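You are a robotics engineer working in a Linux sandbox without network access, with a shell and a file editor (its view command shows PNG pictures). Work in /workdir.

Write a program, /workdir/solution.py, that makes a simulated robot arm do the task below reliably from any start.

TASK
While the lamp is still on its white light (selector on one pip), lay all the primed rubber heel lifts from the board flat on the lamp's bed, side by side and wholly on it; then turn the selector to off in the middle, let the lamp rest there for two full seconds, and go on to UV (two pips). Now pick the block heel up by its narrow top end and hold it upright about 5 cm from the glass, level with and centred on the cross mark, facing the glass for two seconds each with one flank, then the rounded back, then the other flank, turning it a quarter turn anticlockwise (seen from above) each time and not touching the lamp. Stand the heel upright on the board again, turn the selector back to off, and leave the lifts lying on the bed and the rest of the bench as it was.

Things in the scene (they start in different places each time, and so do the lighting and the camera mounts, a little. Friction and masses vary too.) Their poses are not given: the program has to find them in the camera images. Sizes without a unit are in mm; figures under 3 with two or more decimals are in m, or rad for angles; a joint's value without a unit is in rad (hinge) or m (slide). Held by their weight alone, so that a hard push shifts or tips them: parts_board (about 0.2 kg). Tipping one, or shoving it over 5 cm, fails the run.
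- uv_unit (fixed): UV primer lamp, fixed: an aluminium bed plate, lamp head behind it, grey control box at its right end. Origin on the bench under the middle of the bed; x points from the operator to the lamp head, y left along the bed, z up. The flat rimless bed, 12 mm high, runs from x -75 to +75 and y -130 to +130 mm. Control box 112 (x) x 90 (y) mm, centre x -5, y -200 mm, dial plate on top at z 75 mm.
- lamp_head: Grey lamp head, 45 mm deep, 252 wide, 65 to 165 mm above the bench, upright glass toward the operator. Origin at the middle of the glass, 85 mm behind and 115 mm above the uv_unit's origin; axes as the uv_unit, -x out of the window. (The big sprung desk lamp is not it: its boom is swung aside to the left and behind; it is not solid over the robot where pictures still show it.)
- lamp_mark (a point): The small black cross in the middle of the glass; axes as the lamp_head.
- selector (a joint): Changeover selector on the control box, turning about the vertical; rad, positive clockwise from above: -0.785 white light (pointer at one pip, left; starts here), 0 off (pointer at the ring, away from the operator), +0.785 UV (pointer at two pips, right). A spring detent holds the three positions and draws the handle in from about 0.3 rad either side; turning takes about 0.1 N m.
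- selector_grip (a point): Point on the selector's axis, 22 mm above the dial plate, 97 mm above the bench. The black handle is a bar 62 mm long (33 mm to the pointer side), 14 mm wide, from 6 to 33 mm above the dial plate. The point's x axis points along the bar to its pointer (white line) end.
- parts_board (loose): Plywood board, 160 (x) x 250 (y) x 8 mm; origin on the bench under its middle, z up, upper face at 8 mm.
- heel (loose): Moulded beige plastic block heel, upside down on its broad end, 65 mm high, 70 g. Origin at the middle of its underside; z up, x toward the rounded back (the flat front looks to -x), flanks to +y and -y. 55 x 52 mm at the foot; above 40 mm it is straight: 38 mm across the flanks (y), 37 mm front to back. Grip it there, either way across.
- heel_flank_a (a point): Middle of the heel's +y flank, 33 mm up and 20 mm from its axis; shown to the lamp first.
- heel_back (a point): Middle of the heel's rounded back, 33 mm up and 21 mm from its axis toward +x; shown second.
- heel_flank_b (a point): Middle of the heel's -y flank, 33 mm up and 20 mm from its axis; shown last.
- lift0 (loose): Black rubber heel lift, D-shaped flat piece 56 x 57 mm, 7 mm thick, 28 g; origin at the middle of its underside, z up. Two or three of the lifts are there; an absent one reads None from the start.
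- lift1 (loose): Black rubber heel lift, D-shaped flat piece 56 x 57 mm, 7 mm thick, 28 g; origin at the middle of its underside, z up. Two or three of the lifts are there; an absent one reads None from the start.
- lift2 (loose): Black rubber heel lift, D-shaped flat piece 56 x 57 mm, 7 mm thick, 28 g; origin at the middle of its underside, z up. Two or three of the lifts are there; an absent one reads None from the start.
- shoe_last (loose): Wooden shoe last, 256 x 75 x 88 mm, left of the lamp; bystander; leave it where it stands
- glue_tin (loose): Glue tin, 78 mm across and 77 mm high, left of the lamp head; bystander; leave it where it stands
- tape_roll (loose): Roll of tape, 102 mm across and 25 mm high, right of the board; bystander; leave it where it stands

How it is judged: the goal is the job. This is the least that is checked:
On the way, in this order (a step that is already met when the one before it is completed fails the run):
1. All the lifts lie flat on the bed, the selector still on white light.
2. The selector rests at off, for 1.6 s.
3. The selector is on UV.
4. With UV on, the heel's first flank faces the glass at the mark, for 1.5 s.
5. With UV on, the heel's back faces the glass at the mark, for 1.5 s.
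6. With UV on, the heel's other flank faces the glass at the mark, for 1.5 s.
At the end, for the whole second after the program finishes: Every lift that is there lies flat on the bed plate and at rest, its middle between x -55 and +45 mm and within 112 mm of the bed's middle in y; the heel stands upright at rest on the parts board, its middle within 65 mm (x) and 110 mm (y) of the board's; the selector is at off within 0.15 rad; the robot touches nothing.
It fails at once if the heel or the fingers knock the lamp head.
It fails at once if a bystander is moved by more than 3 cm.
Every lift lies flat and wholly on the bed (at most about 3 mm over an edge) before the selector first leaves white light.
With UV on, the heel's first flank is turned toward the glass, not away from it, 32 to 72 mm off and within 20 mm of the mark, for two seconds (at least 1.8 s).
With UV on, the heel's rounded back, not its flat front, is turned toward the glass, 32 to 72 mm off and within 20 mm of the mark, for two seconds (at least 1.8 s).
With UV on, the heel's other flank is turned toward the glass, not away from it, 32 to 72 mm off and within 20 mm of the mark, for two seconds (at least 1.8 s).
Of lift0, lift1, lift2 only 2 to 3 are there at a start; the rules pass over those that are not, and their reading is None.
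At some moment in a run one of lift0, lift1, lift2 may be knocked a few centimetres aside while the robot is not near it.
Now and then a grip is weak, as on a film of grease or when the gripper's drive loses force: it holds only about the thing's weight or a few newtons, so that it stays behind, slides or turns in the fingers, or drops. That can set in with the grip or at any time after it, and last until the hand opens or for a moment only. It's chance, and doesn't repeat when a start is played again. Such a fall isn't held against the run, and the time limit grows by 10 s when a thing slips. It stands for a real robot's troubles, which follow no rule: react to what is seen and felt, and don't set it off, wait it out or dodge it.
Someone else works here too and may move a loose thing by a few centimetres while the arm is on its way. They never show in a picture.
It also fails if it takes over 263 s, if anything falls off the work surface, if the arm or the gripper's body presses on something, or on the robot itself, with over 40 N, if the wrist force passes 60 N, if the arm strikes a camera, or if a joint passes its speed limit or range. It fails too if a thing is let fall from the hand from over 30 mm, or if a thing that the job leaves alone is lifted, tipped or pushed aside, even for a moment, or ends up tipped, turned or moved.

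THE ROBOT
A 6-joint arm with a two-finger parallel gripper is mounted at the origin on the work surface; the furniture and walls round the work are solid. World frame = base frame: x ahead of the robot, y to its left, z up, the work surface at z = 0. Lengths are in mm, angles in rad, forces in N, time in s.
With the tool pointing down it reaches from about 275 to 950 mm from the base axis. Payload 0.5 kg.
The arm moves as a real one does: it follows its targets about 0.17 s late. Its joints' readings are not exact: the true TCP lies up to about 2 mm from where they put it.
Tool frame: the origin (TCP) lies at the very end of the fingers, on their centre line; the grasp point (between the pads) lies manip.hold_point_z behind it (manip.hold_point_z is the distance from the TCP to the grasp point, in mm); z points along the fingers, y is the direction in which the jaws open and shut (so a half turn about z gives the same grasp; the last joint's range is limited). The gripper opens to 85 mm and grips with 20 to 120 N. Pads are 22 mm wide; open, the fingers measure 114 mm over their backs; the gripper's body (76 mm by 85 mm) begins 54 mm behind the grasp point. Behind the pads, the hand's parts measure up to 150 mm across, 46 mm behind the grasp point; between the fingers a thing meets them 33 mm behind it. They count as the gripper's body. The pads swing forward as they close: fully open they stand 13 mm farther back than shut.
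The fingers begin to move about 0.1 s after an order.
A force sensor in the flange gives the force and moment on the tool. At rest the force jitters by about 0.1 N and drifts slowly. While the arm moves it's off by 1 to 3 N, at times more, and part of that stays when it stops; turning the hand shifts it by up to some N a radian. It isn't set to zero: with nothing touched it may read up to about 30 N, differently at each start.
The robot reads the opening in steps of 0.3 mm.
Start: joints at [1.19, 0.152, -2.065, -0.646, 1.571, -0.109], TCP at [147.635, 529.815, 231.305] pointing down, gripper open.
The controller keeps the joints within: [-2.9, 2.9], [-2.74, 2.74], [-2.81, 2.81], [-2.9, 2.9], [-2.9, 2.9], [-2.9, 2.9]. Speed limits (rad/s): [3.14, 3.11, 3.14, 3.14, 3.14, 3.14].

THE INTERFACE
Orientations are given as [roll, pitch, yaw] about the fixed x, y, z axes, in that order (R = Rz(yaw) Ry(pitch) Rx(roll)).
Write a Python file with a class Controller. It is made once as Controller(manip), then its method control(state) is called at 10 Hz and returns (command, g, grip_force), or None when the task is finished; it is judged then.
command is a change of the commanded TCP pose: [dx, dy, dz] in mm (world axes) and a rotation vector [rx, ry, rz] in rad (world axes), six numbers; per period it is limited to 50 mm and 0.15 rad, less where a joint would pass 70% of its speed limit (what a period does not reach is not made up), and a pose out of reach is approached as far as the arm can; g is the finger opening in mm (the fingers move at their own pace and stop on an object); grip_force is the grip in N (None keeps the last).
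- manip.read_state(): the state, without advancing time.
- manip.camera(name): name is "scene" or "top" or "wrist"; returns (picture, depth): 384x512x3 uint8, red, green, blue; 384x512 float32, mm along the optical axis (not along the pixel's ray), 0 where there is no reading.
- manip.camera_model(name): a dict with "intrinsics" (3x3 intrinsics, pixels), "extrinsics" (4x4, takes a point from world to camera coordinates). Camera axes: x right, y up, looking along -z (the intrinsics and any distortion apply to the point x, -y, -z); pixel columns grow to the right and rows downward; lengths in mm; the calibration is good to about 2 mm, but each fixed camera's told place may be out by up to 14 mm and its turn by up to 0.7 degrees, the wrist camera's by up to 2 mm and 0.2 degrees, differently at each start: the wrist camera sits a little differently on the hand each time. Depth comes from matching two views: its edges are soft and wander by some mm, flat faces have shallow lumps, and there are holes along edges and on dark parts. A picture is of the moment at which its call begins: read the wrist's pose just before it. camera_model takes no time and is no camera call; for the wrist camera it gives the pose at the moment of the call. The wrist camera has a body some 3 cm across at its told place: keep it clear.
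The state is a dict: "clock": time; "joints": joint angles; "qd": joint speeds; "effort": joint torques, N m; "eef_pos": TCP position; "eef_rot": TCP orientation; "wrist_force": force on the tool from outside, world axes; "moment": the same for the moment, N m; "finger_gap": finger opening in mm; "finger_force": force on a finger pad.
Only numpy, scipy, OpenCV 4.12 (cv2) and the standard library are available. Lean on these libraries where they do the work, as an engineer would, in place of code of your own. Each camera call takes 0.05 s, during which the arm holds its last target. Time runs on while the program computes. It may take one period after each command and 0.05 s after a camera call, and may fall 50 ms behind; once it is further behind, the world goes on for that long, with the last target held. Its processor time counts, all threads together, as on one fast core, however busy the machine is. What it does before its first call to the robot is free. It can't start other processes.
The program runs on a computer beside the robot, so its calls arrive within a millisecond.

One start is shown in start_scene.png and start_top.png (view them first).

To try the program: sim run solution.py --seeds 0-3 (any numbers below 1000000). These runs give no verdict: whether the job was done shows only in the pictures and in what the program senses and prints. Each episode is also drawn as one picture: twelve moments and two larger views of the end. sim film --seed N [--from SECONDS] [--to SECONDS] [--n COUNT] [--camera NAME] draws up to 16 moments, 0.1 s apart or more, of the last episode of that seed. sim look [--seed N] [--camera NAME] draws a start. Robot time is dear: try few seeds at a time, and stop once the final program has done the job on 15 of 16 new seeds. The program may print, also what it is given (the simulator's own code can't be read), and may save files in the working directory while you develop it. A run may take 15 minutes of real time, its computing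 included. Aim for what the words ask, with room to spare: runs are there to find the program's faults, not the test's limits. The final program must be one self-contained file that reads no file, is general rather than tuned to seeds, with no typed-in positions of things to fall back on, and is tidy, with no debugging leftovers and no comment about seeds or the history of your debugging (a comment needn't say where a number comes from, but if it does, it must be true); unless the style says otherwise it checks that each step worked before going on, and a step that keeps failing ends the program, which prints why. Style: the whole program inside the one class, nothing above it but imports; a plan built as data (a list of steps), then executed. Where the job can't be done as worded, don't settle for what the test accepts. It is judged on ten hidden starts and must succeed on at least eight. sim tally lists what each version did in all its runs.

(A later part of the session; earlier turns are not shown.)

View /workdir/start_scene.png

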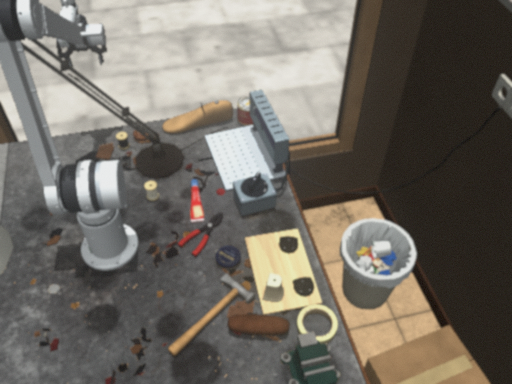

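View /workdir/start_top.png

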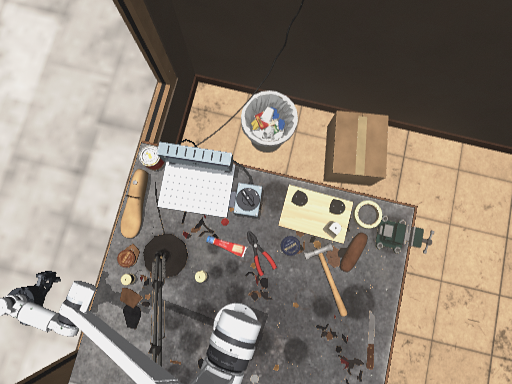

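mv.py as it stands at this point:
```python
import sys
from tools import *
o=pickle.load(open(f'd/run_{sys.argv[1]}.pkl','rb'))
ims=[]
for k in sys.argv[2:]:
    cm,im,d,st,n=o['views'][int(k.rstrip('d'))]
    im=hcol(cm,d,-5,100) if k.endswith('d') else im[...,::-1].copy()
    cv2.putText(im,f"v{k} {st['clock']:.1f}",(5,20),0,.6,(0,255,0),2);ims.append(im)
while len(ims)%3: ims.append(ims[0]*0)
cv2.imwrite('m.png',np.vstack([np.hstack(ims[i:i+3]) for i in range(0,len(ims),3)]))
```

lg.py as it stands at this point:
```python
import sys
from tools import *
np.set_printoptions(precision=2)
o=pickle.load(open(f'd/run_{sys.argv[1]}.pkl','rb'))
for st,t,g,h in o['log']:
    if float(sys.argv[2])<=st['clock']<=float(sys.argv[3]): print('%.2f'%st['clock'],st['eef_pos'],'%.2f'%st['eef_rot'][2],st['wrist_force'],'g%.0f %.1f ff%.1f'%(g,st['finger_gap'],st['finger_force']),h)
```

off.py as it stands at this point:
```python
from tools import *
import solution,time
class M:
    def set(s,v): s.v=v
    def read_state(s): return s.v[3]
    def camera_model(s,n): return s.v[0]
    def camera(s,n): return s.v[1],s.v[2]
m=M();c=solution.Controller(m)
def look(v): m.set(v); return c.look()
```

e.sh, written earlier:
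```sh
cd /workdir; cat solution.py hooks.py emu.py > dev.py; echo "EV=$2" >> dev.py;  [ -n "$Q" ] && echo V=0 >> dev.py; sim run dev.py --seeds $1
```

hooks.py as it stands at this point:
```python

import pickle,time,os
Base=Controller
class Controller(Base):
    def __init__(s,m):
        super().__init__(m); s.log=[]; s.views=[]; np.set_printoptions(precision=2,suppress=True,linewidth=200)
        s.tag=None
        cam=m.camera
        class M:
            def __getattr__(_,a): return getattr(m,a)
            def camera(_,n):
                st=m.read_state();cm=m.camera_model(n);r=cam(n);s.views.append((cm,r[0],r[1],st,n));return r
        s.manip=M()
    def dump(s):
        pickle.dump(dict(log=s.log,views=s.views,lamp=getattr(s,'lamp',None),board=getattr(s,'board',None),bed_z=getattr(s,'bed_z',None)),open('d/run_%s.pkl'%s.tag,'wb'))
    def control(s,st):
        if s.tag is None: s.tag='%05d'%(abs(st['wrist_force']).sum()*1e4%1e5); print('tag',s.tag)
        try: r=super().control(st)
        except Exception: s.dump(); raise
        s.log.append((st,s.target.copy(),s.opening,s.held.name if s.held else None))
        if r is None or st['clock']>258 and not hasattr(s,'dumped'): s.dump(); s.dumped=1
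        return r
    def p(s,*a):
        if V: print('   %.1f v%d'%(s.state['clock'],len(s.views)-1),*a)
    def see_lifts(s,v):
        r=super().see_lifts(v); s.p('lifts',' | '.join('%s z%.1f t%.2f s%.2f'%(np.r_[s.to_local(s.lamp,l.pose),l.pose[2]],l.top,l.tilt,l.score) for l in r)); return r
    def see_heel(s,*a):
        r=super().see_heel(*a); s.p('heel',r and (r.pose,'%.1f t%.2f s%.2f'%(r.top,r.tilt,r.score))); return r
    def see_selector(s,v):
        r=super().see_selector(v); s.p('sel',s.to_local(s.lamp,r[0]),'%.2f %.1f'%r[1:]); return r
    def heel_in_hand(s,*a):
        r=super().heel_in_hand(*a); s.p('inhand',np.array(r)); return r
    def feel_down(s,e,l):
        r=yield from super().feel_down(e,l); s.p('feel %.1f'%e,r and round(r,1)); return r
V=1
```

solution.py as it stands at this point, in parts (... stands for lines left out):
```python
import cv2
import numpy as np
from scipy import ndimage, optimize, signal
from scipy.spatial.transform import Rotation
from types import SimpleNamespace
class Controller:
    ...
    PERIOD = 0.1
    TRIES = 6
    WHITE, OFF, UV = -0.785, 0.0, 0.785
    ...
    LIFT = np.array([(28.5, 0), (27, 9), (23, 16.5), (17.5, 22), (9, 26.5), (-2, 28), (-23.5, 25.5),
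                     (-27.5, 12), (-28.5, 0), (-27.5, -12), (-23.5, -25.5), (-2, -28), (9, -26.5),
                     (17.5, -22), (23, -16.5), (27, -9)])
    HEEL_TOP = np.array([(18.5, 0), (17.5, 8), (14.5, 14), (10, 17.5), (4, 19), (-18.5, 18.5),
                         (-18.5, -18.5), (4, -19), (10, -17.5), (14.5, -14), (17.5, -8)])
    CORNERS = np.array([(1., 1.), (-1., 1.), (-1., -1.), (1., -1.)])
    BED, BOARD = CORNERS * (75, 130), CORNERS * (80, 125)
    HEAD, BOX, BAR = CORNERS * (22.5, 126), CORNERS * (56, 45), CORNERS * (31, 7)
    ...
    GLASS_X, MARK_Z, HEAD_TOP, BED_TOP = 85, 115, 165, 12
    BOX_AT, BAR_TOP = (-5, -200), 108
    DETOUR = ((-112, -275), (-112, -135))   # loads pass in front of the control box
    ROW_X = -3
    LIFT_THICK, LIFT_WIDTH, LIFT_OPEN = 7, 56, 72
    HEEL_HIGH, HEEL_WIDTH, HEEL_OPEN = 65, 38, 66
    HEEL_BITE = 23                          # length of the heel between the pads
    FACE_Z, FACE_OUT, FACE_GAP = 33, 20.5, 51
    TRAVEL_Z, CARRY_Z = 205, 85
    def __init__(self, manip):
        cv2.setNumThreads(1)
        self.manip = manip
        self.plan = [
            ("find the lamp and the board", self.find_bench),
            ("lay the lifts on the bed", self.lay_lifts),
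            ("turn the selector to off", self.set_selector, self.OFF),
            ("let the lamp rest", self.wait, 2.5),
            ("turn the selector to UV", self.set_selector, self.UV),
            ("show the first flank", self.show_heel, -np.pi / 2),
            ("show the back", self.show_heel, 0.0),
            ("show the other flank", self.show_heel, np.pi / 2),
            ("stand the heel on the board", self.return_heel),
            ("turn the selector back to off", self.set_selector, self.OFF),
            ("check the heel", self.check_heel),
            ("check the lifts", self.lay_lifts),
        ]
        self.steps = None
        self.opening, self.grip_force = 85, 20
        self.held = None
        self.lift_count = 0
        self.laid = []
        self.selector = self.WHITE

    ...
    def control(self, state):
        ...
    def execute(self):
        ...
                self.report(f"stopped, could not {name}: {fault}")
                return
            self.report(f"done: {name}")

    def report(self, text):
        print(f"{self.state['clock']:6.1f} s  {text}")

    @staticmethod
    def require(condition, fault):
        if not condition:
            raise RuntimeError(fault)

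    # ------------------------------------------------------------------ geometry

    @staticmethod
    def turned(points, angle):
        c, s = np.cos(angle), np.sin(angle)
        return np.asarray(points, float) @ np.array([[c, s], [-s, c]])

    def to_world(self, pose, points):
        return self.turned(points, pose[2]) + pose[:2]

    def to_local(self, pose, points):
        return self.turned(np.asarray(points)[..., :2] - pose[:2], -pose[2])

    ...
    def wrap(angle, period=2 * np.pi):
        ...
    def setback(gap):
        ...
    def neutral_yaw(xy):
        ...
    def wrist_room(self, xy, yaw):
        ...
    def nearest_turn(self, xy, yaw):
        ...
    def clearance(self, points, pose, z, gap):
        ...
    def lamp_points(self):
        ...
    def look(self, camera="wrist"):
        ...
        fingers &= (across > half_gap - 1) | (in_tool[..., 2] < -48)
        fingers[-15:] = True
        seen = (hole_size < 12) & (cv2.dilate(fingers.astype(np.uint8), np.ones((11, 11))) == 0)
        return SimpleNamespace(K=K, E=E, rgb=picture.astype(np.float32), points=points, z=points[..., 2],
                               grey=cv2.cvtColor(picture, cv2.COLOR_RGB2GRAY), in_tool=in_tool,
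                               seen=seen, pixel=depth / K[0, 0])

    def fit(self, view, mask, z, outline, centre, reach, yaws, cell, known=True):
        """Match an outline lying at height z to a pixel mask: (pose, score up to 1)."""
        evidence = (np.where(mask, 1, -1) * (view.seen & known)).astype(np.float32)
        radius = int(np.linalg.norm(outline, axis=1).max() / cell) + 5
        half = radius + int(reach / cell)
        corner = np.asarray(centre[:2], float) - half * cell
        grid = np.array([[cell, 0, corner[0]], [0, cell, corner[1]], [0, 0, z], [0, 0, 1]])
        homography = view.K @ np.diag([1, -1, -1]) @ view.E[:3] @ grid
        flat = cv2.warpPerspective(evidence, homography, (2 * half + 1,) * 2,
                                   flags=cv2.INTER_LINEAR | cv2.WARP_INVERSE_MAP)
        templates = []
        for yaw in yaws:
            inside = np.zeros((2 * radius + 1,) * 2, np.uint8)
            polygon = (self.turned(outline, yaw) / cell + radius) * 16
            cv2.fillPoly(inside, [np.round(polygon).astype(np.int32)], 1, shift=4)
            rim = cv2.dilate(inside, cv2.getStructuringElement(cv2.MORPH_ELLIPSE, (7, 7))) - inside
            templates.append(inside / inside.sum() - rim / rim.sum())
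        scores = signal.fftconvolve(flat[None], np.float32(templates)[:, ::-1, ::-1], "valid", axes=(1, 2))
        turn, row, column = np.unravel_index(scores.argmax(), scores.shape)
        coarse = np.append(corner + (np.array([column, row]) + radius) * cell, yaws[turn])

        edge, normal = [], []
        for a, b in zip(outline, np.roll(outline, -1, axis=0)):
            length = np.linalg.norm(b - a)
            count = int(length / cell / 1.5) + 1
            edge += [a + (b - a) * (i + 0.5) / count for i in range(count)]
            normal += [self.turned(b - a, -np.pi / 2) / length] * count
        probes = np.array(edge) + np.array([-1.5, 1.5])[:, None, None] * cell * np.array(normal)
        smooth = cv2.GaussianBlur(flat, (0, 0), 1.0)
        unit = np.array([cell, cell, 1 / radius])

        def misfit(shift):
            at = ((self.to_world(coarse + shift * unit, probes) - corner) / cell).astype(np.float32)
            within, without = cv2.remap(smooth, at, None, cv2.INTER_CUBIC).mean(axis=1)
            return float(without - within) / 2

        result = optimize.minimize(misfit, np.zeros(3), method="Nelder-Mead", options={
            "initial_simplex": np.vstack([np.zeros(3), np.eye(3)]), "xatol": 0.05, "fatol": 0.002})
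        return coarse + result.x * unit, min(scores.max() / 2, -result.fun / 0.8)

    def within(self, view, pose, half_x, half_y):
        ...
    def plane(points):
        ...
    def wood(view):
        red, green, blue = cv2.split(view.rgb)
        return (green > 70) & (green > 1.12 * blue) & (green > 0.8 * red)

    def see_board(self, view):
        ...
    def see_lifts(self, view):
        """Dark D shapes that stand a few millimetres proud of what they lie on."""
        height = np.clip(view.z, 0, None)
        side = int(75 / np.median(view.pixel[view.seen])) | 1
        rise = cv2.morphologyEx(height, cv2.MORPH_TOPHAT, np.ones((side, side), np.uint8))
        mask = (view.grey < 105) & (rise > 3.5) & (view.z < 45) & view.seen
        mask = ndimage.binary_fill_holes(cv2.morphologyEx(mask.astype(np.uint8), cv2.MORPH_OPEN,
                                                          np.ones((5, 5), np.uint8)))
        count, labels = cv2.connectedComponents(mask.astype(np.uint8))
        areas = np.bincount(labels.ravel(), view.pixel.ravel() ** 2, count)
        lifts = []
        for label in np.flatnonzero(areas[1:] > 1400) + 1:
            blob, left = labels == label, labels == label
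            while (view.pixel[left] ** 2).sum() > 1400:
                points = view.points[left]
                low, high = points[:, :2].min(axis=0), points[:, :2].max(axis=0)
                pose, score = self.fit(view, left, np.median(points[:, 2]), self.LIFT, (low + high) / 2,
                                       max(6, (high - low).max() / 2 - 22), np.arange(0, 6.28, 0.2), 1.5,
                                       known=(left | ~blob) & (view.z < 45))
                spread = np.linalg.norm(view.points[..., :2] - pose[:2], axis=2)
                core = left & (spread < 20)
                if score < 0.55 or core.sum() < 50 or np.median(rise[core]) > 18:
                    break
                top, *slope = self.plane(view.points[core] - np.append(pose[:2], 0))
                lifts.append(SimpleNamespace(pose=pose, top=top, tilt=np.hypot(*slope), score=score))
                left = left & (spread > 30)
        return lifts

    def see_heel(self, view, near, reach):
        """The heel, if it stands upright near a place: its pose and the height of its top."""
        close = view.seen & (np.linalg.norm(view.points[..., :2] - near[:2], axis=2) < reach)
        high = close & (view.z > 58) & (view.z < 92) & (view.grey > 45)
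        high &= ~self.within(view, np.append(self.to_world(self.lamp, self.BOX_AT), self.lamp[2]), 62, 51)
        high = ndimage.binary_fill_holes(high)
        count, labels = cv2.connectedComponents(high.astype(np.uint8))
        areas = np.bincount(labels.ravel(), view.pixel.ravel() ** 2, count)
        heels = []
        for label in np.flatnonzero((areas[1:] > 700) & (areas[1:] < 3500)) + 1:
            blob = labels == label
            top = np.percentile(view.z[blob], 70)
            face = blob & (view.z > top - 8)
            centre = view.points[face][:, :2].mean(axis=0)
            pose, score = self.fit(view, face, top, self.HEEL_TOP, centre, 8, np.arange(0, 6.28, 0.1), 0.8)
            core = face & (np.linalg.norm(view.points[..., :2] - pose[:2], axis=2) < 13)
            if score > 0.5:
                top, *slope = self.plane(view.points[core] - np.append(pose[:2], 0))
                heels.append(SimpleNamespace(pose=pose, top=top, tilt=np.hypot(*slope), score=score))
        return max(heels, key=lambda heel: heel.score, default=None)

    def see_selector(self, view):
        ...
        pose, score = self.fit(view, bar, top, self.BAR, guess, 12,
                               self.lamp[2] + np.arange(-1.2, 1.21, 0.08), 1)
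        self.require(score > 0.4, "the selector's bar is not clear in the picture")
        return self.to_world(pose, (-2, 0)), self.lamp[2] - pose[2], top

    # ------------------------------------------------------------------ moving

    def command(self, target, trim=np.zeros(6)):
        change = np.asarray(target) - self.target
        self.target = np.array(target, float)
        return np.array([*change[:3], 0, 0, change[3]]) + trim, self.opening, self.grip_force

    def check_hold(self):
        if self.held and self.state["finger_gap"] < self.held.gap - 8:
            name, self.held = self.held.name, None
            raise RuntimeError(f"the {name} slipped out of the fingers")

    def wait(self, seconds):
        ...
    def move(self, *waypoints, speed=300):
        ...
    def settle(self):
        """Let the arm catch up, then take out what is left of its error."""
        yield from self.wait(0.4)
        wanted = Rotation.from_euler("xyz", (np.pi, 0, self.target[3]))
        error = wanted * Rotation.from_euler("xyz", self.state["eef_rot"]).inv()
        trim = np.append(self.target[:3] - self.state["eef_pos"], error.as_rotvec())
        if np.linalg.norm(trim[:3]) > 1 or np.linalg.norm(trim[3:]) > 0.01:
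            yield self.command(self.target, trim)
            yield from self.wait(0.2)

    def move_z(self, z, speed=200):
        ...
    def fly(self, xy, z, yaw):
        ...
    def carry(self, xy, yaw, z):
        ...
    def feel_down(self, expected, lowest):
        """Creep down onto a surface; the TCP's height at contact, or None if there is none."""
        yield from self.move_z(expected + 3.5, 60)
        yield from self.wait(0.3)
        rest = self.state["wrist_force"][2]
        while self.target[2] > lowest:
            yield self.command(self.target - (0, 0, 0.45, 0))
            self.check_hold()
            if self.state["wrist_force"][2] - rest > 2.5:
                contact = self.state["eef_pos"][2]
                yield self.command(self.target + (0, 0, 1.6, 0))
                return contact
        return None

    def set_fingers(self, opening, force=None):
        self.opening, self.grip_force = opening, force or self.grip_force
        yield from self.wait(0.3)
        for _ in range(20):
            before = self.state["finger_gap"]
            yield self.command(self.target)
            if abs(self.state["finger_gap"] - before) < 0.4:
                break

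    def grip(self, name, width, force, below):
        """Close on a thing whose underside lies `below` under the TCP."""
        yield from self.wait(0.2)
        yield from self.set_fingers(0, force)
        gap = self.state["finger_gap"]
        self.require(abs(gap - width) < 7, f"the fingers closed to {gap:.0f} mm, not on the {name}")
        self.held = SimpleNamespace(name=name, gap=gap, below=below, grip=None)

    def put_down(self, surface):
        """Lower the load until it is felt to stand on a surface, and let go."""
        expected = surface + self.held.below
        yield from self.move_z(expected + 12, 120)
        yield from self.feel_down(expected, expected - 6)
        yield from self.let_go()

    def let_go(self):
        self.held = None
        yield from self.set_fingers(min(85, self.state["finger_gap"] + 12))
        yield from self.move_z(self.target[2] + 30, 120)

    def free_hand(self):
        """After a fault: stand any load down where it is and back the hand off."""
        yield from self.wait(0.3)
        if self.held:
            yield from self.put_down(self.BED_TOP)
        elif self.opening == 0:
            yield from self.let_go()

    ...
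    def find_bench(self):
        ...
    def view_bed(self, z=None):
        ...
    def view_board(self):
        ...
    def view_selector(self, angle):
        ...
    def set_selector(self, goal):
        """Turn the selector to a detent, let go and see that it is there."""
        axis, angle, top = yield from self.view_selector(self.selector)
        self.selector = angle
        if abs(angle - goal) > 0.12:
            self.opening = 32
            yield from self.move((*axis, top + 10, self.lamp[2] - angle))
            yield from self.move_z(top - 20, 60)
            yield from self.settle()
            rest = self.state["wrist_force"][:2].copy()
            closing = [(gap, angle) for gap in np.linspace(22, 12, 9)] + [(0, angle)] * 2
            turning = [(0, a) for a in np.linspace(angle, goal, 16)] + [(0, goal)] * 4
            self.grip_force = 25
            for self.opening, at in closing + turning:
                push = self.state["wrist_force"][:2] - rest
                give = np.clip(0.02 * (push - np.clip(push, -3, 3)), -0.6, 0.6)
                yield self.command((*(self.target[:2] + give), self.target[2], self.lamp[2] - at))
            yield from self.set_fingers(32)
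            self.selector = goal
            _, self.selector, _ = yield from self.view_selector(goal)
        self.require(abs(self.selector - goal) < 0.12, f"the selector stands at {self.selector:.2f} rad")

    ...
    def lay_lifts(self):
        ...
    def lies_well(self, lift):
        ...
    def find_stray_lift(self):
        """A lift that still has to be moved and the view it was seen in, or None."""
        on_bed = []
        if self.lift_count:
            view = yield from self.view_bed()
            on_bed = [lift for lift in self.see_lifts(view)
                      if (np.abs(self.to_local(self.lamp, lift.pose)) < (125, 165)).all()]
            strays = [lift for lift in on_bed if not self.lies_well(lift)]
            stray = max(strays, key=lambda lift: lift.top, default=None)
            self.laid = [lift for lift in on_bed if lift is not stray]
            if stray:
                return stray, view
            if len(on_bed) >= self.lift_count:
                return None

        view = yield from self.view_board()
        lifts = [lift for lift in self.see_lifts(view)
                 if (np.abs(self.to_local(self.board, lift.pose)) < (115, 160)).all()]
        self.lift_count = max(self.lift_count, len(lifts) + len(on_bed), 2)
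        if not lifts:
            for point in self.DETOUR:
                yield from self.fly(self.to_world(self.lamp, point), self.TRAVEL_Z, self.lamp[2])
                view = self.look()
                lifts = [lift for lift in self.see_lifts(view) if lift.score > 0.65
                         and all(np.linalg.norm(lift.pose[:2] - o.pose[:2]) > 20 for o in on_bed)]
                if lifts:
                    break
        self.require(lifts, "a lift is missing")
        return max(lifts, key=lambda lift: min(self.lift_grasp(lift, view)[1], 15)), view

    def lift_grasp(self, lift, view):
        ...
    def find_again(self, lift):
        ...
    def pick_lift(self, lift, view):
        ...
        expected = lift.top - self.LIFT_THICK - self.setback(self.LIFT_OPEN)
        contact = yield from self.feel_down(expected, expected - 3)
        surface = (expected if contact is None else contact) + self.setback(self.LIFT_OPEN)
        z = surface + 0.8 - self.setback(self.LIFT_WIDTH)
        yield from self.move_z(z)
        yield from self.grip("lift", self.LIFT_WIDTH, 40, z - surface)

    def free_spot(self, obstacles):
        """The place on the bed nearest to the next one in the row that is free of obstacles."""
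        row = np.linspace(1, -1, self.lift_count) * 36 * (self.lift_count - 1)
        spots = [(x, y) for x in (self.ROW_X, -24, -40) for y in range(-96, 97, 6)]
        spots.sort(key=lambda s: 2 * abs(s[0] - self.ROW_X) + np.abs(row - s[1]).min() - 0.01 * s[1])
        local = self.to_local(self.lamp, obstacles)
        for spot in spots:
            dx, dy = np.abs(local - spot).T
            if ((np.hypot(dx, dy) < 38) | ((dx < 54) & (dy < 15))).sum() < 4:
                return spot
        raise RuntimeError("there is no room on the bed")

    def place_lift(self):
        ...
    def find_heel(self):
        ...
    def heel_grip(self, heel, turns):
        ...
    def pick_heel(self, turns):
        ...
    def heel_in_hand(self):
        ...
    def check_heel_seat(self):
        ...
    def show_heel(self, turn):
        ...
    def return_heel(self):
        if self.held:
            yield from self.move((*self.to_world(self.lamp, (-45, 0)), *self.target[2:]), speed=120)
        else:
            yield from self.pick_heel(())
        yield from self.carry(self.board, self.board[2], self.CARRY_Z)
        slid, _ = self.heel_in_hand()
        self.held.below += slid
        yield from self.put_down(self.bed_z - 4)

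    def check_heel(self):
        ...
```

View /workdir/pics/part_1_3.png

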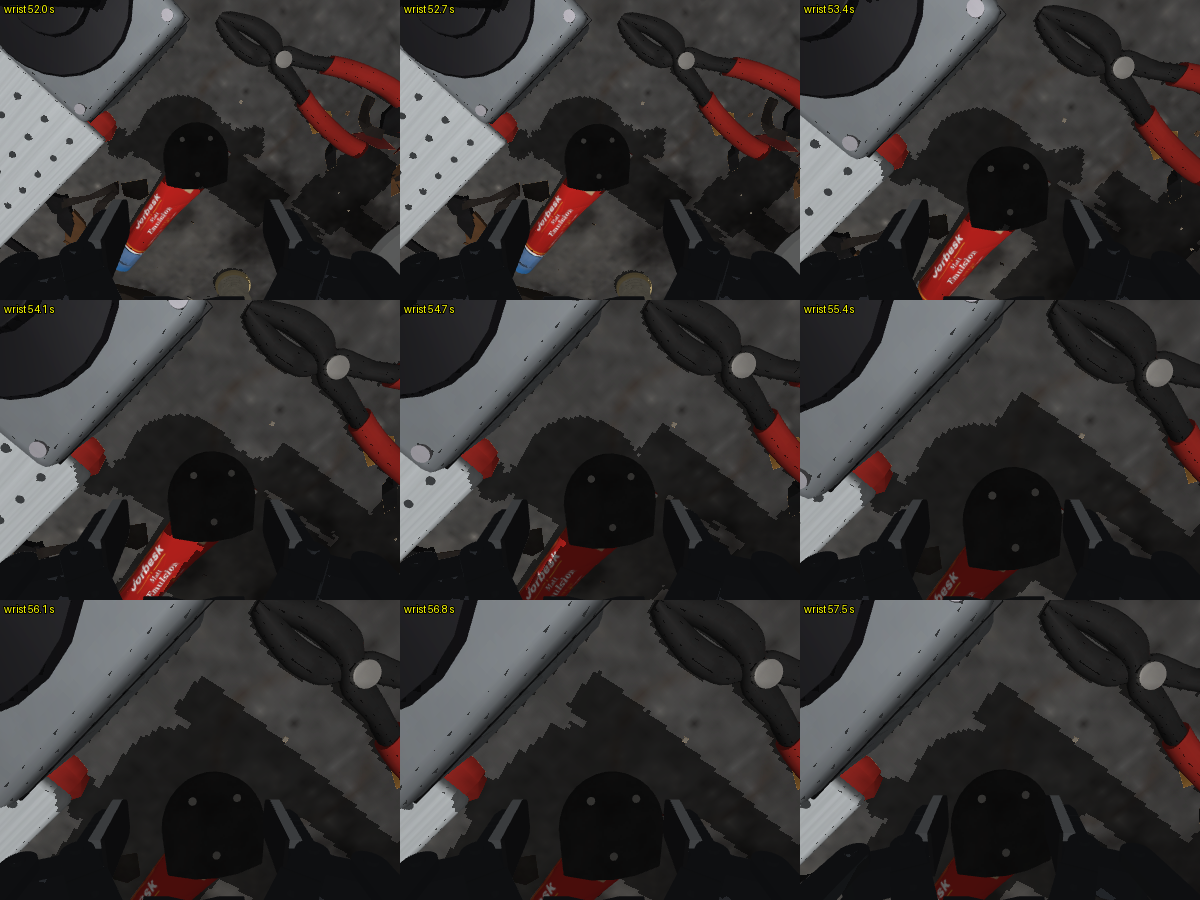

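```bash
cd /workdir; python3 - <<'E'
s=open('/workdir/solution.py').read()
def rep(a,b):
    global s
    assert a in s,a
    s=s.replace(a,b)
def between(a,b,new):
    global s
    i=s.index(a);j=s.index(b,i);s=s[:i]+new+s[j:]
rep('''        mask = (view.grey < 105) & (rise > 3.5) & (view.z < 45) & view.seen
''','''        red, green, blue = cv2.split(view.rgb)
        black = (view.grey < 105) & (red < 1.6 * green + 10) & (blue < 1.3 * green + 10)
        mask = black & (rise > 3.5) & (view.z < 45) & view.seen
''')
rep('''np.median(rise[core]) > 18:''','''np.median(rise[core]) > 30:''')
rep('''top=top, tilt=np.hypot(*slope), score=score))
                left''','''top=top, slope=np.array(slope),
                                             tilt=np.hypot(*slope), score=score))
                left''')
between("    def grip(self","    def put_down",'''    def give_way(self, rest, yaw):
        """A command that lets the hand drift with whatever pushes it beyond the force `rest`."""
        push = self.state["wrist_force"] - rest
        self.require(np.linalg.norm(push) < 30, "the fingers jam against something")
        give = np.clip(0.03 * (push - np.clip(push, -3, 3)), -0.7, 0.7)
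        return self.command((*(self.target[:3] + give), yaw))

    def close_gently(self, start, width, force):
        """Close step by step, giving way to the thing, and only then squeeze."""
        yield from self.wait(0.2)
        rest = self.state["wrist_force"].copy()
        self.grip_force = 20
        for self.opening in np.arange(start, width - 5, -2.5):
            yield self.give_way(rest, self.target[3])
        self.opening, self.grip_force = 0, force
        for _ in range(4):
            yield self.give_way(rest, self.target[3])
        gap = self.state["finger_gap"]
        self.require(abs(gap - width) < 7, f"the fingers closed to {gap:.0f} mm, not {width} mm")
        return rest

    def grip(self, name, width, force, below):
        """Take hold of a thing whose lowest point lies `below` under the TCP."""
        yield from self.close_gently(min(self.opening - 3, width + 11), width, force)
        self.held = SimpleNamespace(name=name, gap=self.state["finger_gap"], below=below)

''')
rep("self.feel_down(expected, expected - 6)","self.feel_down(expected, expected - 15)")
rep('''        elif self.opening == 0:
            yield from self.let_go()''','''        elif self.target[2] < self.TRAVEL_Z - 50:
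            yield from self.let_go()''')
between('''            rest = self.state["wrist_force"][:2].copy()''','''            yield from self.set_fingers(32)''','''            rest = yield from self.close_gently(22, 14, 25)
            if not self.lamp_switched and self.lifts_disturbed():
                yield from self.let_go()
                yield from self.lay_lifts()
                raise RuntimeError("a lift was moved before the selector was turned")
            self.lamp_switched = True
            for at in [*np.linspace(angle, goal, 16)] + [goal] * 4:
                yield self.give_way(rest, self.lamp[2] - at)
''')
rep("        self.selector = self.WHITE\n","        self.selector, self.lamp_switched = self.WHITE, False\n")
rep('''    def see_heel(self''','''    def lifts_disturbed(self):
        """Whether the top camera shows bare bed where a lift was last seen."""
        view = self.look("top")
        for lift in self.laid:
            centre = self.to_world(self.bed_from_top, self.to_local(self.lamp, lift.pose))
            spots = centre + self.turned(self.LIFT, lift.pose[2]) * np.array([0.3, 0.5, 0.7])[:, None, None]
            u, v, w = self.homography(view, lift.top) @ np.vstack([*spots.reshape(-1, 2).T, np.ones(48)])
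            at = np.round(v / w).astype(int), np.round(u / w).astype(int)
            if np.mean((view.grey[at] > 105) & (view.z[at] < 50)) > 0.2:
                return True
        return False

    def see_heel(self''')
rep('''        grid = np.array([[cell, 0, corner[0]], [0, cell, corner[1]], [0, 0, z], [0, 0, 1]])
        homography = view.K @ np.diag([1, -1, -1]) @ view.E[:3] @ grid
''','''        homography = self.homography(view, z) @ [[cell, 0, corner[0]], [0, cell, corner[1]], [0, 0, 1]]
''')
rep('''    def fit(self''','''    @staticmethod
    def homography(view, z):
        """Takes (x, y, 1) on the level plane at height z to the picture."""
        return view.K @ np.diag([1, -1, -1]) @ view.E[:3] @ [[1, 0, 0], [0, 1, 0], [0, 0, z], [0, 0, 1]]

    def fit(self''')
between("        return max(lifts, key=lambda lift: min(self.lift_grasp","    def free_spot",'''        return max(lifts, key=lambda lift: min(self.lift_grasp(lift, [view])[1], 15)), view

    def lift_grasp(self, lift, views):
        """The best tool pose for gripping a lift, and the room the hand has there."""
        points = [self.lamp_points()]
        for view in views:
            cloud = view.points[::2, ::2][view.seen[::2, ::2]]
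            offset = cloud[:, :2] - lift.pose[:2]
            local = self.turned(offset, -lift.pose[2])
            own = (np.abs(local).max(axis=1) < 32) & (cloud[:, 2] < lift.top + offset @ lift.slope + 10)
            points.append(cloud[(np.hypot(*offset.T) < 125) & (cloud[:, 2] > lift.top - 3.5) & ~own])
        points = np.vstack(points)
        z = lift.top - self.LIFT_THICK - self.setback(self.LIFT_OPEN)
        options = []
        for quarter in range(4):
            for skew in (0, -0.3, 0.3, -0.6, 0.6):
                yaw = self.nearest_turn(lift.pose, lift.pose[2] + quarter * np.pi / 2 + skew)
                across = self.turned(self.LIFT, lift.pose[2] - yaw)[:, 1]
                if self.wrist_room(lift.pose, yaw) < 0.1:
                    continue
                pose = np.append(lift.pose[:2], yaw)
                pose[:2] = self.to_world(pose, (0, (across.max() + across.min()) / 2))
                room = self.clearance(points, pose, z, self.LIFT_OPEN)
                uneven = abs(self.turned(lift.slope, -yaw)[1])
                merit = (min(room, 10) - 20 * (room < 2) - 15 * abs(skew) - 50 * uneven
                         + 2 * (quarter % 2) - abs(yaw - self.target[3]))
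                options.append((merit, pose, room))
        return max(options, key=lambda option: option[0])[1:]

    def find_again(self, lift):
        """Look for a lift where it was: the lift, how far it has moved, and the view."""
        view = self.look()
        found = [(other, np.linalg.norm(other.pose[:2] - lift.pose[:2])) for other in self.see_lifts(view)]
        self.require(found, "the lift is no longer there")
        return *min(found, key=lambda pair: pair[1]), view

    def pick_lift(self, lift, view):
        self.opening = self.LIFT_OPEN
        pose, _ = self.lift_grasp(lift, [view])
        yield from self.fly(pose, 110, pose[2])
        lift, moved, close = self.find_again(lift)
        self.require(moved < 8, "the lift has been moved")
        pose, room = self.lift_grasp(lift, [view, close])
        self.require(room > 0.5, "there is no room for the fingers beside the lift")
        offset = pose[:2] - lift.pose[:2]
        if abs(pose[2] - self.target[3]) > 0.2:
            yield from self.fly(pose, 110, pose[2])
        above = lift.top + 28 * lift.tilt
        yield from self.move((*pose[:2], above + 14, pose[2]), speed=150)
        yield from self.settle()
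        lift, moved, _ = self.find_again(lift)
        self.require(moved < 8, "the lift has been moved")
        yield from self.move((*(lift.pose[:2] + offset), lift.top + 2, pose[2]), speed=100)
        expected = lift.top - self.LIFT_THICK - self.setback(self.LIFT_OPEN)
        contact = yield from self.feel_down(expected, expected - 3)
        surface = (expected - 2 if contact is None else contact) + self.setback(self.LIFT_OPEN)
        z = surface + 0.8 - self.setback(self.LIFT_WIDTH)
        yield from self.move_z(z)
        yield from self.grip("lift", self.LIFT_WIDTH, 40, z - surface + 28 * lift.tilt)

''')
open('/workdir/solution.py','w').write(s)
h=open('hooks.py').read()
h=h.replace("V=1\n","""    def report(s,t):
        super().report(t)
        if not t.startswith('done'): s.dump()
    def lift_grasp(s,l,vs):
        r=super().lift_grasp(l,vs)
        if len(vs)>1: s.p('grasp rel %.2f room %.1f'%(s.wrap(r[0][2]-l.pose[2]),r[1]))
        return r
    def lifts_disturbed(s):
        r=super().lifts_disturbed(); s.p('disturbed',r); return r
V=1
""").replace("if r is None or","if r is None or (s.log and np.linalg.norm(st['wrist_force']-s.log[max(0,len(s.log)-5)][0]['wrist_force'])>28) or")
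open('hooks.py','w').write(h)
E
bash e.sh 3 "[('lift',lambda L,z,s:L[1]>-260),('heel',lambda L,z,s:L[0]>12 and z>118),('heel',lambda L,z,s:L[0]<-100 and L[1]<-180)]"
```

```text
seed 3: stopped at 76.18 s: the force at the wrist passed 60 N (76.18 s, 0.92 s of it while the program computed)
  peaks (forces smoothed over 0.04 s; joint_speed as a share of its limit): {'wrist_N': 65.35, 'joint_speed': 0.55}; upsets: ['lift2 knocked at 32.2 s']
  printed:
    tag 42720
       3.6 s  done: find the lamp and the board
       5.9 v2 lifts [  87.88 -523.03    4.09] z17.3 t0.01 s0.91 | [   4.83 -517.29    4.11] z17.0 t0.02 s0.92
       8.3 v3 lifts [  87.9  -524.24    4.08] z17.9 t0.01 s0.93 | [   4.87 -518.73    4.08] z17.5 t0.01 s0.92
       8.3 v3 grasp rel 1.57 room 27.3
       10.1 v4 lifts [  87.54 -524.6     4.1 ] z17.9 t0.01 s0.80 | [   4.59 -519.13    4.12] z17.5 t0.01 s0.93
       12.9 v4 feel 2.0 1.1
    EMU drop 17.7 [-110.05 -242.25] 84.84423068442479
      18.4 s  lay the lifts on the bed: the lift slipped out of the fingers
       22.5 v5 lifts [-118.89 -197.36    5.25] z13.7 t0.22 s0.84
       24.8 v6 lifts [  88.06 -522.81    4.09] z17.2 t0.01 s0.94 | [-120.75 -199.69    2.57] z15.4 t0.20 s0.59
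       27.1 v7 lifts [  88.28 -523.66    4.07] z17.7 t0.01 s0.87
       27.1 v7 grasp rel 1.57 room 5.8
       28.9 v8 lifts [  88.35 -524.27    4.09] z17.7 t0.01 s0.94
       31.8 v8 feel 2.2 1.3
       42.1 v9 feel 11.1 10.7
       46.4 v10 lifts [-3.4  35.23  6.  ] z21.6 t0.01 s0.94 | [-134.22 -177.22    5.58] z18.3 t0.30 s0.68
       48.6 v11 lifts 
       50.6 v12 lifts [-135.45 -179.82    5.24] z19.2 t0.32 s0.75
       53.2 v13 lifts [-135.3  -179.79    5.26] z18.5 t0.33 s0.86
       53.2 v13 grasp rel 0.00 room 17.8
       54.9 v14 lifts [-136.27 -178.9     5.29] z19.2 t0.33 s0.77
       57.4 v14 feel 3.6 4.1
      59.0 s  lay the lifts on the bed: the fingers jam against something
       63.2 v15 lifts [-3.39 35.33  5.99] z21.6 t0.02 s0.93 | [-136.55 -177.21    5.57] z18.2 t0.30 s0.66
       65.8 v16 lifts 
       67.8 v17 lifts [-137.22 -181.29    5.25] z18.7 t0.31 s0.78
       70.4 v18 lifts [-137.58 -180.84    5.27] z18.3 t0.33 s0.84
       70.4 v18 grasp rel 0.00 room 13.5
       72.1 v19 lifts [-138.86 -179.6     5.26] z19.1 t0.33 s0.75
       74.6 v19 feel 3.5 3.9
seed 3 drawn, picture: /workdir/pics/film_14_3.png
1 run
```

```bash
cd /workdir; python3 mv.py 42720 13 14 14d ; python3 lg.py 42720 56.8 60.3; python3 - <<'E'
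from off import *
o=pickle.load(open('d/run_42720.pkl','rb'));c.lamp=o['lamp']
v=look(o['views'][14]);l=c.see_lifts(v)[0];print(l,c.turned(l.slope,-l.pose[2]))
L=c.to_local(l.pose,v.points)
for x in range(40,-45,-5):
    print('%4d'%x,' '.join('%3.0f'%(np.median(v.z[m_]) if (m_:=(abs(L[...,0]-x)<2.5)&(abs(L[...,1]-y)<2.5)&v.seen).any() else -9) for y in range(50,-55,-5)))
E
```

View /workdir/m.png

```text
56.83 [298.84  14.24   6.4 ] -1.02 [ 3.03 -3.69  0.33] g72 72.1 ff0.0 None
56.93 [298.73  14.27   5.86] -1.02 [ 2.6  -3.58  0.13] g72 72.1 ff0.0 None
57.03 [298.62  14.27   5.3 ] -1.02 [ 2.54 -3.77  0.62] g72 72.1 ff0.0 None
57.13 [298.58  14.28   4.83] -1.02 [ 2.92 -3.52  0.38] g72 72.1 ff0.0 None
57.23 [298.63  14.27   4.43] -1.02 [ 2.53 -3.21  1.85] g72 72.1 ff0.5 None
57.33 [298.62  14.26   4.08] -1.02 [ 2.04 -3.04  4.  ] g72 72.1 ff1.6 None
57.43 [298.46  14.19   3.7 ] -1.02 [ 1.44 -3.37  6.45] g72 72.1 ff2.7 None
57.53 [298.44  14.17   3.69] -1.02 [ 1.45 -3.4   6.08] g72 72.1 ff2.7 None
57.63 [298.22  14.2    3.67] -1.02 [ 2.25 -3.68  5.05] g72 72.1 ff2.3 None
57.73 [298.2   14.23   4.19] -1.02 [ 3.23 -3.57  1.85] g72 72.1 ff0.5 None
57.83 [298.68  14.16   5.41] -1.02 [ 2.46 -3.29  0.24] g72 72.1 ff0.0 None
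57.93 [299.44  14.04   6.84] -1.02 [ 2.91 -3.42  0.32] g72 72.1 ff0.0 None
58.03 [299.99  13.96   7.87] -1.02 [ 2.34 -3.17  0.02] g72 72.1 ff0.0 None
58.13 [300.18  13.94   8.27] -1.02 [ 2.5  -3.72  0.43] g67 72.1 ff0.0 None
58.23 [300.13  13.95   8.28] -1.02 [ 2.19 -3.47  0.22] g64 72.1 ff0.0 None
58.33 [300.06  13.94   8.24] -1.02 [ 2.68 -3.59  0.37] g62 67.0 ff0.0 None
58.43 [299.49  14.03   8.23] -1.02 [ 2.51 -3.48  0.33] g60 64.5 ff0.0 None
58.53 [299.03  14.09   8.27] -1.02 [ 2.37 -4.27  0.92] g57 62.1 ff0.5 None
58.63 [298.26  13.72   8.33] -1.02 [ 0.85 -8.25  6.11] g54 59.7 ff3.6 None
58.73 [297.29  13.16   8.48] -1.02 [ -1.93 -10.62  13.34] g52 57.3 ff7.5 None
58.83 [296.35  12.57   8.7 ] -1.02 [ -5.33 -12.61  20.2 ] g0 54.8 ff11.3 None
58.93 [295.44  12.02   9.05] -1.02 [ -8.6  -15.34  23.89] g0 52.1 ff13.2 None
59.03 [294.02  10.88  10.51] -1.02 [ -5.43 -15.13  60.22] g0 42.7 ff45.3 None
59.13 [294.69  11.13  11.42] -1.02 [ -8.24 -15.54  38.76] g0 41.2 ff38.8 None
59.23 [294.69  11.17  11.54] -1.02 [ -6.97 -16.04  36.24] g0 40.9 ff37.9 None
59.33 [294.66  11.18  11.54] -1.02 [ -6.61 -15.92  36.32] g53 40.9 ff37.9 None
59.43 [294.67  11.19  11.54] -1.02 [ -6.71 -15.83  36.03] g53 40.9 ff37.9 None
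59.53 [297.62  14.23  11.06] -1.02 [ 4.88 -4.43  4.12] g53 52.4 ff1.9 None
59.63 [297.35  14.28  10.85] -1.02 [ 5.24 -4.09  4.97] g53 53.0 ff2.2 None
59.73 [297.33  14.28  10.84] -1.02 [ 4.83 -4.3   5.34] g53 53.0 ff2.3 None
59.83 [297.45  14.28  10.71] -1.02 [ 4.24 -4.59  7.31] g53 53.0 ff3.3 None
namespace(pose=array([287.629,  13.66 ,   5.288]), top=np.float64(19.159819943424683), slope=array([0.041, 0.329]), tilt=np.float64(0.3318464965144207), score=np.float32(0.77012485)) [-0.254  0.214]
  40   2   2   2   2   2   2   2   2   2   2   2   2   2   2   2   2   2   1   2   1   1
  35   2   2   2   2   2   2   2   2   2   2   2   2   2   2   2   2   2   2   2   1   1
  30   2   2   2   2   2   2   2   2   2   2   3   2   2   2   2   2   2   2   2   2   1
  25   2   2   2   2   2   2   2   4  14  14  13  12  10   3   2   2   2   2   2   2   2
  20   2   2   2   2   2   2   7  17  16  15  14  13  12  11   6   2   2   2   2   2   2
  15   2   2   2   2   2   3  19  19  18  16  15  14  13  12  11   3   2   2   2   2   2
  10   2   2   2   2   2  17  21  20  19  18  17  16  14  13  12  11   2   2   2   2   2
   5   2   2   2   2   2  22  22  21  20  19  18  17  16  15  14  12   2   2   2   2   2
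   0   2   2   2   2   3  24  23  22  21  20  19  18  17  16  15  14   4   2   2   2   2
  -5   2   3   2   2   3  25  25  23  23  22  20  19  18  17  16  15   5   2   2   2   1
 -10   3   2   2   2   3  26  26  25  24  23  22  21  19  18  18  16   3   2   2   2   2
 -15   2   2   2   2   3  27  27  26  25  24  23  22  21  20  19  17   3   2  -9  -9  -9
 -20   2   2   2   2  12  24  28  27  26  25  24  23  22  21  20  18   3   2  -9  -9  -9
 -25   5   3   3   3  18  20  21  24  24  24  25  23  22  21  19  15   2   2  -9  -9  -9
 -30   6   3   3  17  20  20  20  20  19  19  19  17  15  14  13  10   2   2  -9  -9  -9
 -35   6   3   9  19  21  21  20  19  19  18  16  12  12   6   6   4   3   2  -9  -9  -9
 -40   6   5  20  21  21  21  20  20  19  17  11   5   3   3   2   2   2   2  -9  -9  -9
```

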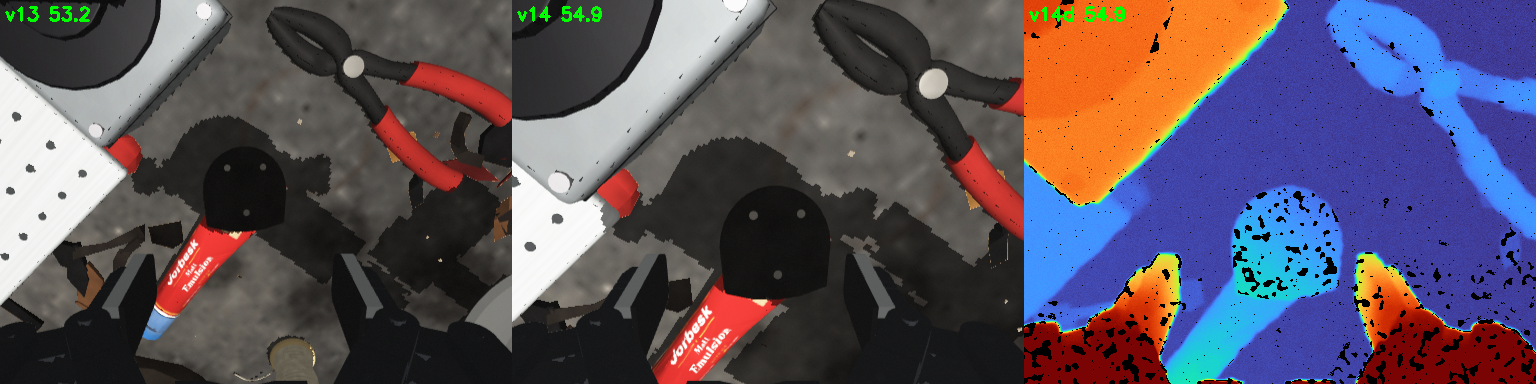

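```bash
cd /workdir; python3 - <<'E'
from off import *
o=pickle.load(open('d/run_42720.pkl','rb'))
for st,t,g,h in o['log']:
    if 52.8<st['clock']<57.5 and int(st['clock']*10)%5==0: print(np.hypot(*st['eef_pos'][:2]).round(1),st['eef_pos'],t,st['joints'],st['eef_rot'])
E
cat > ed.py <<'E'
s=open('/workdir/solution.py').read()
def rep(a,b):
    global s
    assert s.count(a)==1,(s.count(a),a)
    s=s.replace(a,b)
def between(a,b,new):
    global s
    i=s.index(a);j=s.index(b,i);s=s[:i]+new+s[j:]
def save(): open('/workdir/solution.py','w').write(s)
E
python3 - <<'E'
from ed import *
between("    def command(self","    def check_hold",'''    @staticmethod
    def lean(xy):
        """The slope of the plane of the fingertips: near the base the tool must point inward."""
        radius = np.hypot(xy[0], xy[1])
        return -np.clip((312 - radius) / 250, 0, 0.35) * np.asarray(xy[:2]) / radius

    def attitude(self, target):
        lean = self.lean(target)
        return Rotation.from_rotvec((lean[1], -lean[0], 0)) * Rotation.from_euler("xz", (np.pi, target[3]))

    def command(self, target, trim=0):
        turn = self.attitude(target) * self.attitude(self.target).inv()
        change = np.append(np.subtract(target[:3], self.target[:3]), turn.as_rotvec())
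        self.target = np.array(target, float)
        return change + trim, self.opening, self.grip_force

''')
rep('''        wanted = Rotation.from_euler("xyz", (np.pi, 0, self.target[3]))
        error = wanted *''','''        error = self.attitude(self.target) *''')
between("    def give_way","    def grip(",'''    def give_way(self, rest, yaw):
        """A command that lets the hand drift with whatever pushes it beyond the force `rest`."""
        push = self.state["wrist_force"] - rest
        self.require(np.linalg.norm(push) < 25, "the fingers jam against something")
        give = np.clip(0.03 * (push - np.clip(push, -3, 3)), -0.7, 0.7)
        return self.command((*(self.target[:3] + give), yaw))

    def close_gently(self, start, width, force):
        """Close step by step, giving way to the thing, and squeeze once it has stopped the fingers."""
        yield from self.wait(0.2)
        self.require(np.linalg.norm(self.state["eef_pos"] - self.target[:3]) < 4, "the hand is not in place")
        rest = self.state["wrist_force"].copy()
        self.grip_force = 20
        for self.opening in [*np.arange(start, width - 8, -2.5)] + [width - 9] * 3:
            yield self.give_way(rest, self.target[3])
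        gap = self.state["finger_gap"]
        self.require(abs(gap - width) < 7, f"the fingers closed to {gap:.0f} mm, not {width} mm")
        self.opening, self.grip_force = 0, force
        for _ in range(2):
            yield self.give_way(rest, self.target[3])
        return rest

''')
rep("self.turned(lift.slope, -yaw)[1])","self.turned(lift.slope - self.lean(pose), -yaw)[1])")
rep('''        expected = lift.top - self.LIFT_THICK - self.setback(self.LIFT_OPEN)
        contact = yield from self.feel_down(expected, expected - 3)
        surface = (expected - 2 if contact is None else contact) + self.setback(self.LIFT_OPEN)
''','''        slant = np.linalg.norm(lift.slope - self.lean(pose))
        expected = lift.top - self.LIFT_THICK - self.setback(self.LIFT_OPEN)
        contact = yield from self.feel_down(expected + 11 * np.linalg.norm(self.lean(pose)),
                                            expected - 3 - 20 * slant)
        surface = (self.target[2] if contact is None else contact) + self.setback(self.LIFT_OPEN)
''')
rep("z - surface + 28 * lift.tilt","z - surface + 28 * slant")
rep('''        yield from self.wait(0.3)
        if self.held:
            yield from self.put_down(self.BED_TOP)
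        elif self.target[2] < self.TRAVEL_Z - 50:
            yield from self.let_go()''','''        if self.held:
            yield from self.put_down(self.BED_TOP)
        elif self.target[2] < self.TRAVEL_Z - 50:
            yield from self.let_go()''')
rep('''min(85, self.state["finger_gap"] + 12))''','''min(85, max(self.opening, self.state["finger_gap"] + 12)))''')
save()
E
bash e.sh 3 "[('lift',lambda L,z,s:L[1]>-260),('heel',lambda L,z,s:L[0]>12 and z>118),('heel',lambda L,z,s:L[0]<-100 and L[1]<-180)]"
```

```text
288.7 [288.452  13.01  110.963] [288.174  12.555 110.     -1.045] [-0.163 -0.11  -2.807 -1.129  1.57   0.881] [-3.14  -0.003 -1.045]
289.1 [288.793  12.971 105.57 ] [288.233  12.552  82.679  -1.037] [-0.163 -0.076 -2.81  -1.164  1.57   0.879] [ 3.141 -0.001 -1.042]
298.0 [297.705  12.369  55.541] [288.323  12.548  41.696  -1.025] [-0.16   0.274 -2.811 -1.5    1.57   0.871] [ 3.13   0.008 -1.032]
299.2 [298.894  13.107  43.828] [288.323  12.548  41.696  -1.025] [-0.157  0.362 -2.812 -1.594  1.57   0.867] [ 3.134  0.005 -1.025]
299.4 [299.11   13.208  40.818] [288.207  12.734  38.274  -1.025] [-0.156  0.385 -2.812 -1.618  1.569  0.867] [ 3.135  0.004 -1.024]
297.6 [297.297  14.159  25.991] [287.629  13.66   21.16   -1.025] [-0.154  0.487 -2.812 -1.717  1.569  0.869] [ 3.132  0.006 -1.023]
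299.0 [298.613  14.273  17.261] [287.629  13.66    9.465  -1.025] [-0.153  0.552 -2.807 -1.783  1.569  0.871] [ 3.136  0.002 -1.024]
298.8 [298.464  14.293   6.427] [287.629  13.66    7.126  -1.025] [-0.153  0.622 -2.801 -1.844  1.569  0.871] [ 3.135  0.004 -1.024]
299.0 [298.618  14.266   5.305] [287.629  13.66    4.876  -1.025] [-0.153  0.63  -2.8   -1.852  1.569  0.871] [ 3.135  0.003 -1.024]
seed 3: stopped at 148.24 s: the force at the wrist passed 60 N (148.24 s, 0.66 s of it while the program computed)
  peaks (forces smoothed over 0.04 s; joint_speed as a share of its limit): {'wrist_N': 60.31, 'joint_speed': 0.6}; upsets: ['lift2 knocked at 32.2 s']
  printed:
    tag 42720
       3.4 s  done: find the lamp and the board
       5.7 v2 lifts [  87.94 -523.02    4.06] z17.3 t0.01 s0.92 | [   4.72 -517.65    4.09] z16.9 t0.00 s0.92
       8.0 v3 lifts [  88.04 -524.29    4.08] z17.9 t0.01 s0.93 | [   4.82 -518.85    4.08] z17.4 t0.01 s0.92
       8.0 v3 grasp rel 1.57 room 26.8
       9.8 v4 lifts [  87.53 -524.69    4.1 ] z17.9 t0.01 s0.79 | [   4.64 -519.17    4.1 ] z17.5 t0.01 s0.94
       12.6 v4 feel 2.0 1.1
    EMU drop 17.6167 [-108.37 -242.19] 86.08599424851072
      18.3 s  lay the lifts on the bed: the lift slipped out of the fingers
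       22.2 v5 lifts [-111.98 -196.27    5.39] z13.5 t0.21 s0.78
       24.5 v6 lifts [  88.12 -522.81    4.08] z17.2 t0.01 s0.94
       26.9 v7 lifts [  88.48 -524.08    4.08] z17.6 t0.01 s0.90
       26.9 v7 grasp rel 3.14 room 35.2
       32.5 v8 lifts [  89.26 -524.2     4.08] z17.6 t0.00 s0.74
       35.3 v8 feel 2.1 1.1
       45.9 v9 feel 10.8 10.5
       50.2 v10 lifts [-3.46 36.76  4.42] z21.6 t0.01 s0.93 | [-128.02 -176.17    5.41] z18.1 t0.30 s0.81
       52.4 v11 lifts 
       54.3 v12 lifts [-126.37 -178.56    5.31] z19.3 t0.33 s0.78
       56.8 v13 lifts [-127.42 -178.34    5.33] z18.7 t0.33 s0.82
       56.8 v13 grasp rel 0.00 room 12.0
       58.2 v14 lifts [-128.28 -177.61    5.38] z19.3 t0.33 s0.80
       62.8 v14 feel 4.5 -4.8
       74.1 v15 feel 20.4 10.8
       78.7 v16 lifts [-3.29 36.73  4.42] z21.6 t0.01 s0.92 | [ -6.09 -33.93   1.28] z21.1 t0.01 s0.91
      78.7 s  done: lay the lifts on the bed
       81.2 v17 sel [  -0.82 -200.76] -0.78 110.7
       84.6 v18 disturbed False
       88.3 v19 sel [  -1.05 -202.2 ] -0.00 110.6
      88.3 s  done: turn the selector to off
      90.9 s  done: let the lamp rest
       92.1 v20 sel [  -0.75 -202.03] 0.00 110.7
       99.1 v21 sel [  -1.83 -203.  ] 0.79 110.6
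      99.1 s  done: turn the selector to UV
       101.8 v22 heel (array([ 448.62, -244.48,    5.62]), '75.8 t0.01 s0.82')
       103.8 v23 heel (array([ 448.3 , -243.41,    5.61]), '75.6 t0.01 s0.83')
       105.8 v24 heel (array([ 449.3 , -243.89,    5.61]), '75.5 t0.01 s0.90')
     108.1 s  show the first flank: the fingers jam against something
       111.6 v25 heel (array([ 449.28, -244.22,    5.64]), '75.7 t0.00 s0.86')
       113.7 v26 heel (array([ 448.55, -243.45,    5.58]), '75.6 t0.02 s0.88')
       115.6 v27 heel (array([ 449.5 , -243.9 ,    5.63]), '75.5 t0.02 s0.88')
       122.5 v28 inhand [-0.87  0.01]
    EMU drop 123.8167 [12.39  0.51] 124.5183778591864
     124.1 s  show the first flank: the heel is not to be seen in the hand
     124.5 s  show the first flank: the heel slipped out of the fingers
       128.8 v30 heel None
       130.6 v31 heel None
       132.3 v32 heel None
       133.6 v33 heel (array([533.9 , 129.09,   4.46]), '76.4 t0.37 s0.53')
       135.6 v34 heel None
     135.6 s  show the first flank: the heel has been moved
       139.7 v35 heel None
       141.6 v36 heel None
       143.2 v37 heel None
       144.6 v38 heel (array([533.6 , 128.82,   4.45]), '76.6 t0.38 s0.52')
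       146.5 v39 heel (array([526.  , 130.54,   4.44]), '73.8 t0.44 s0.53')
seed 3 drawn, picture: /workdir/pics/film_15_3.png
1 run
```

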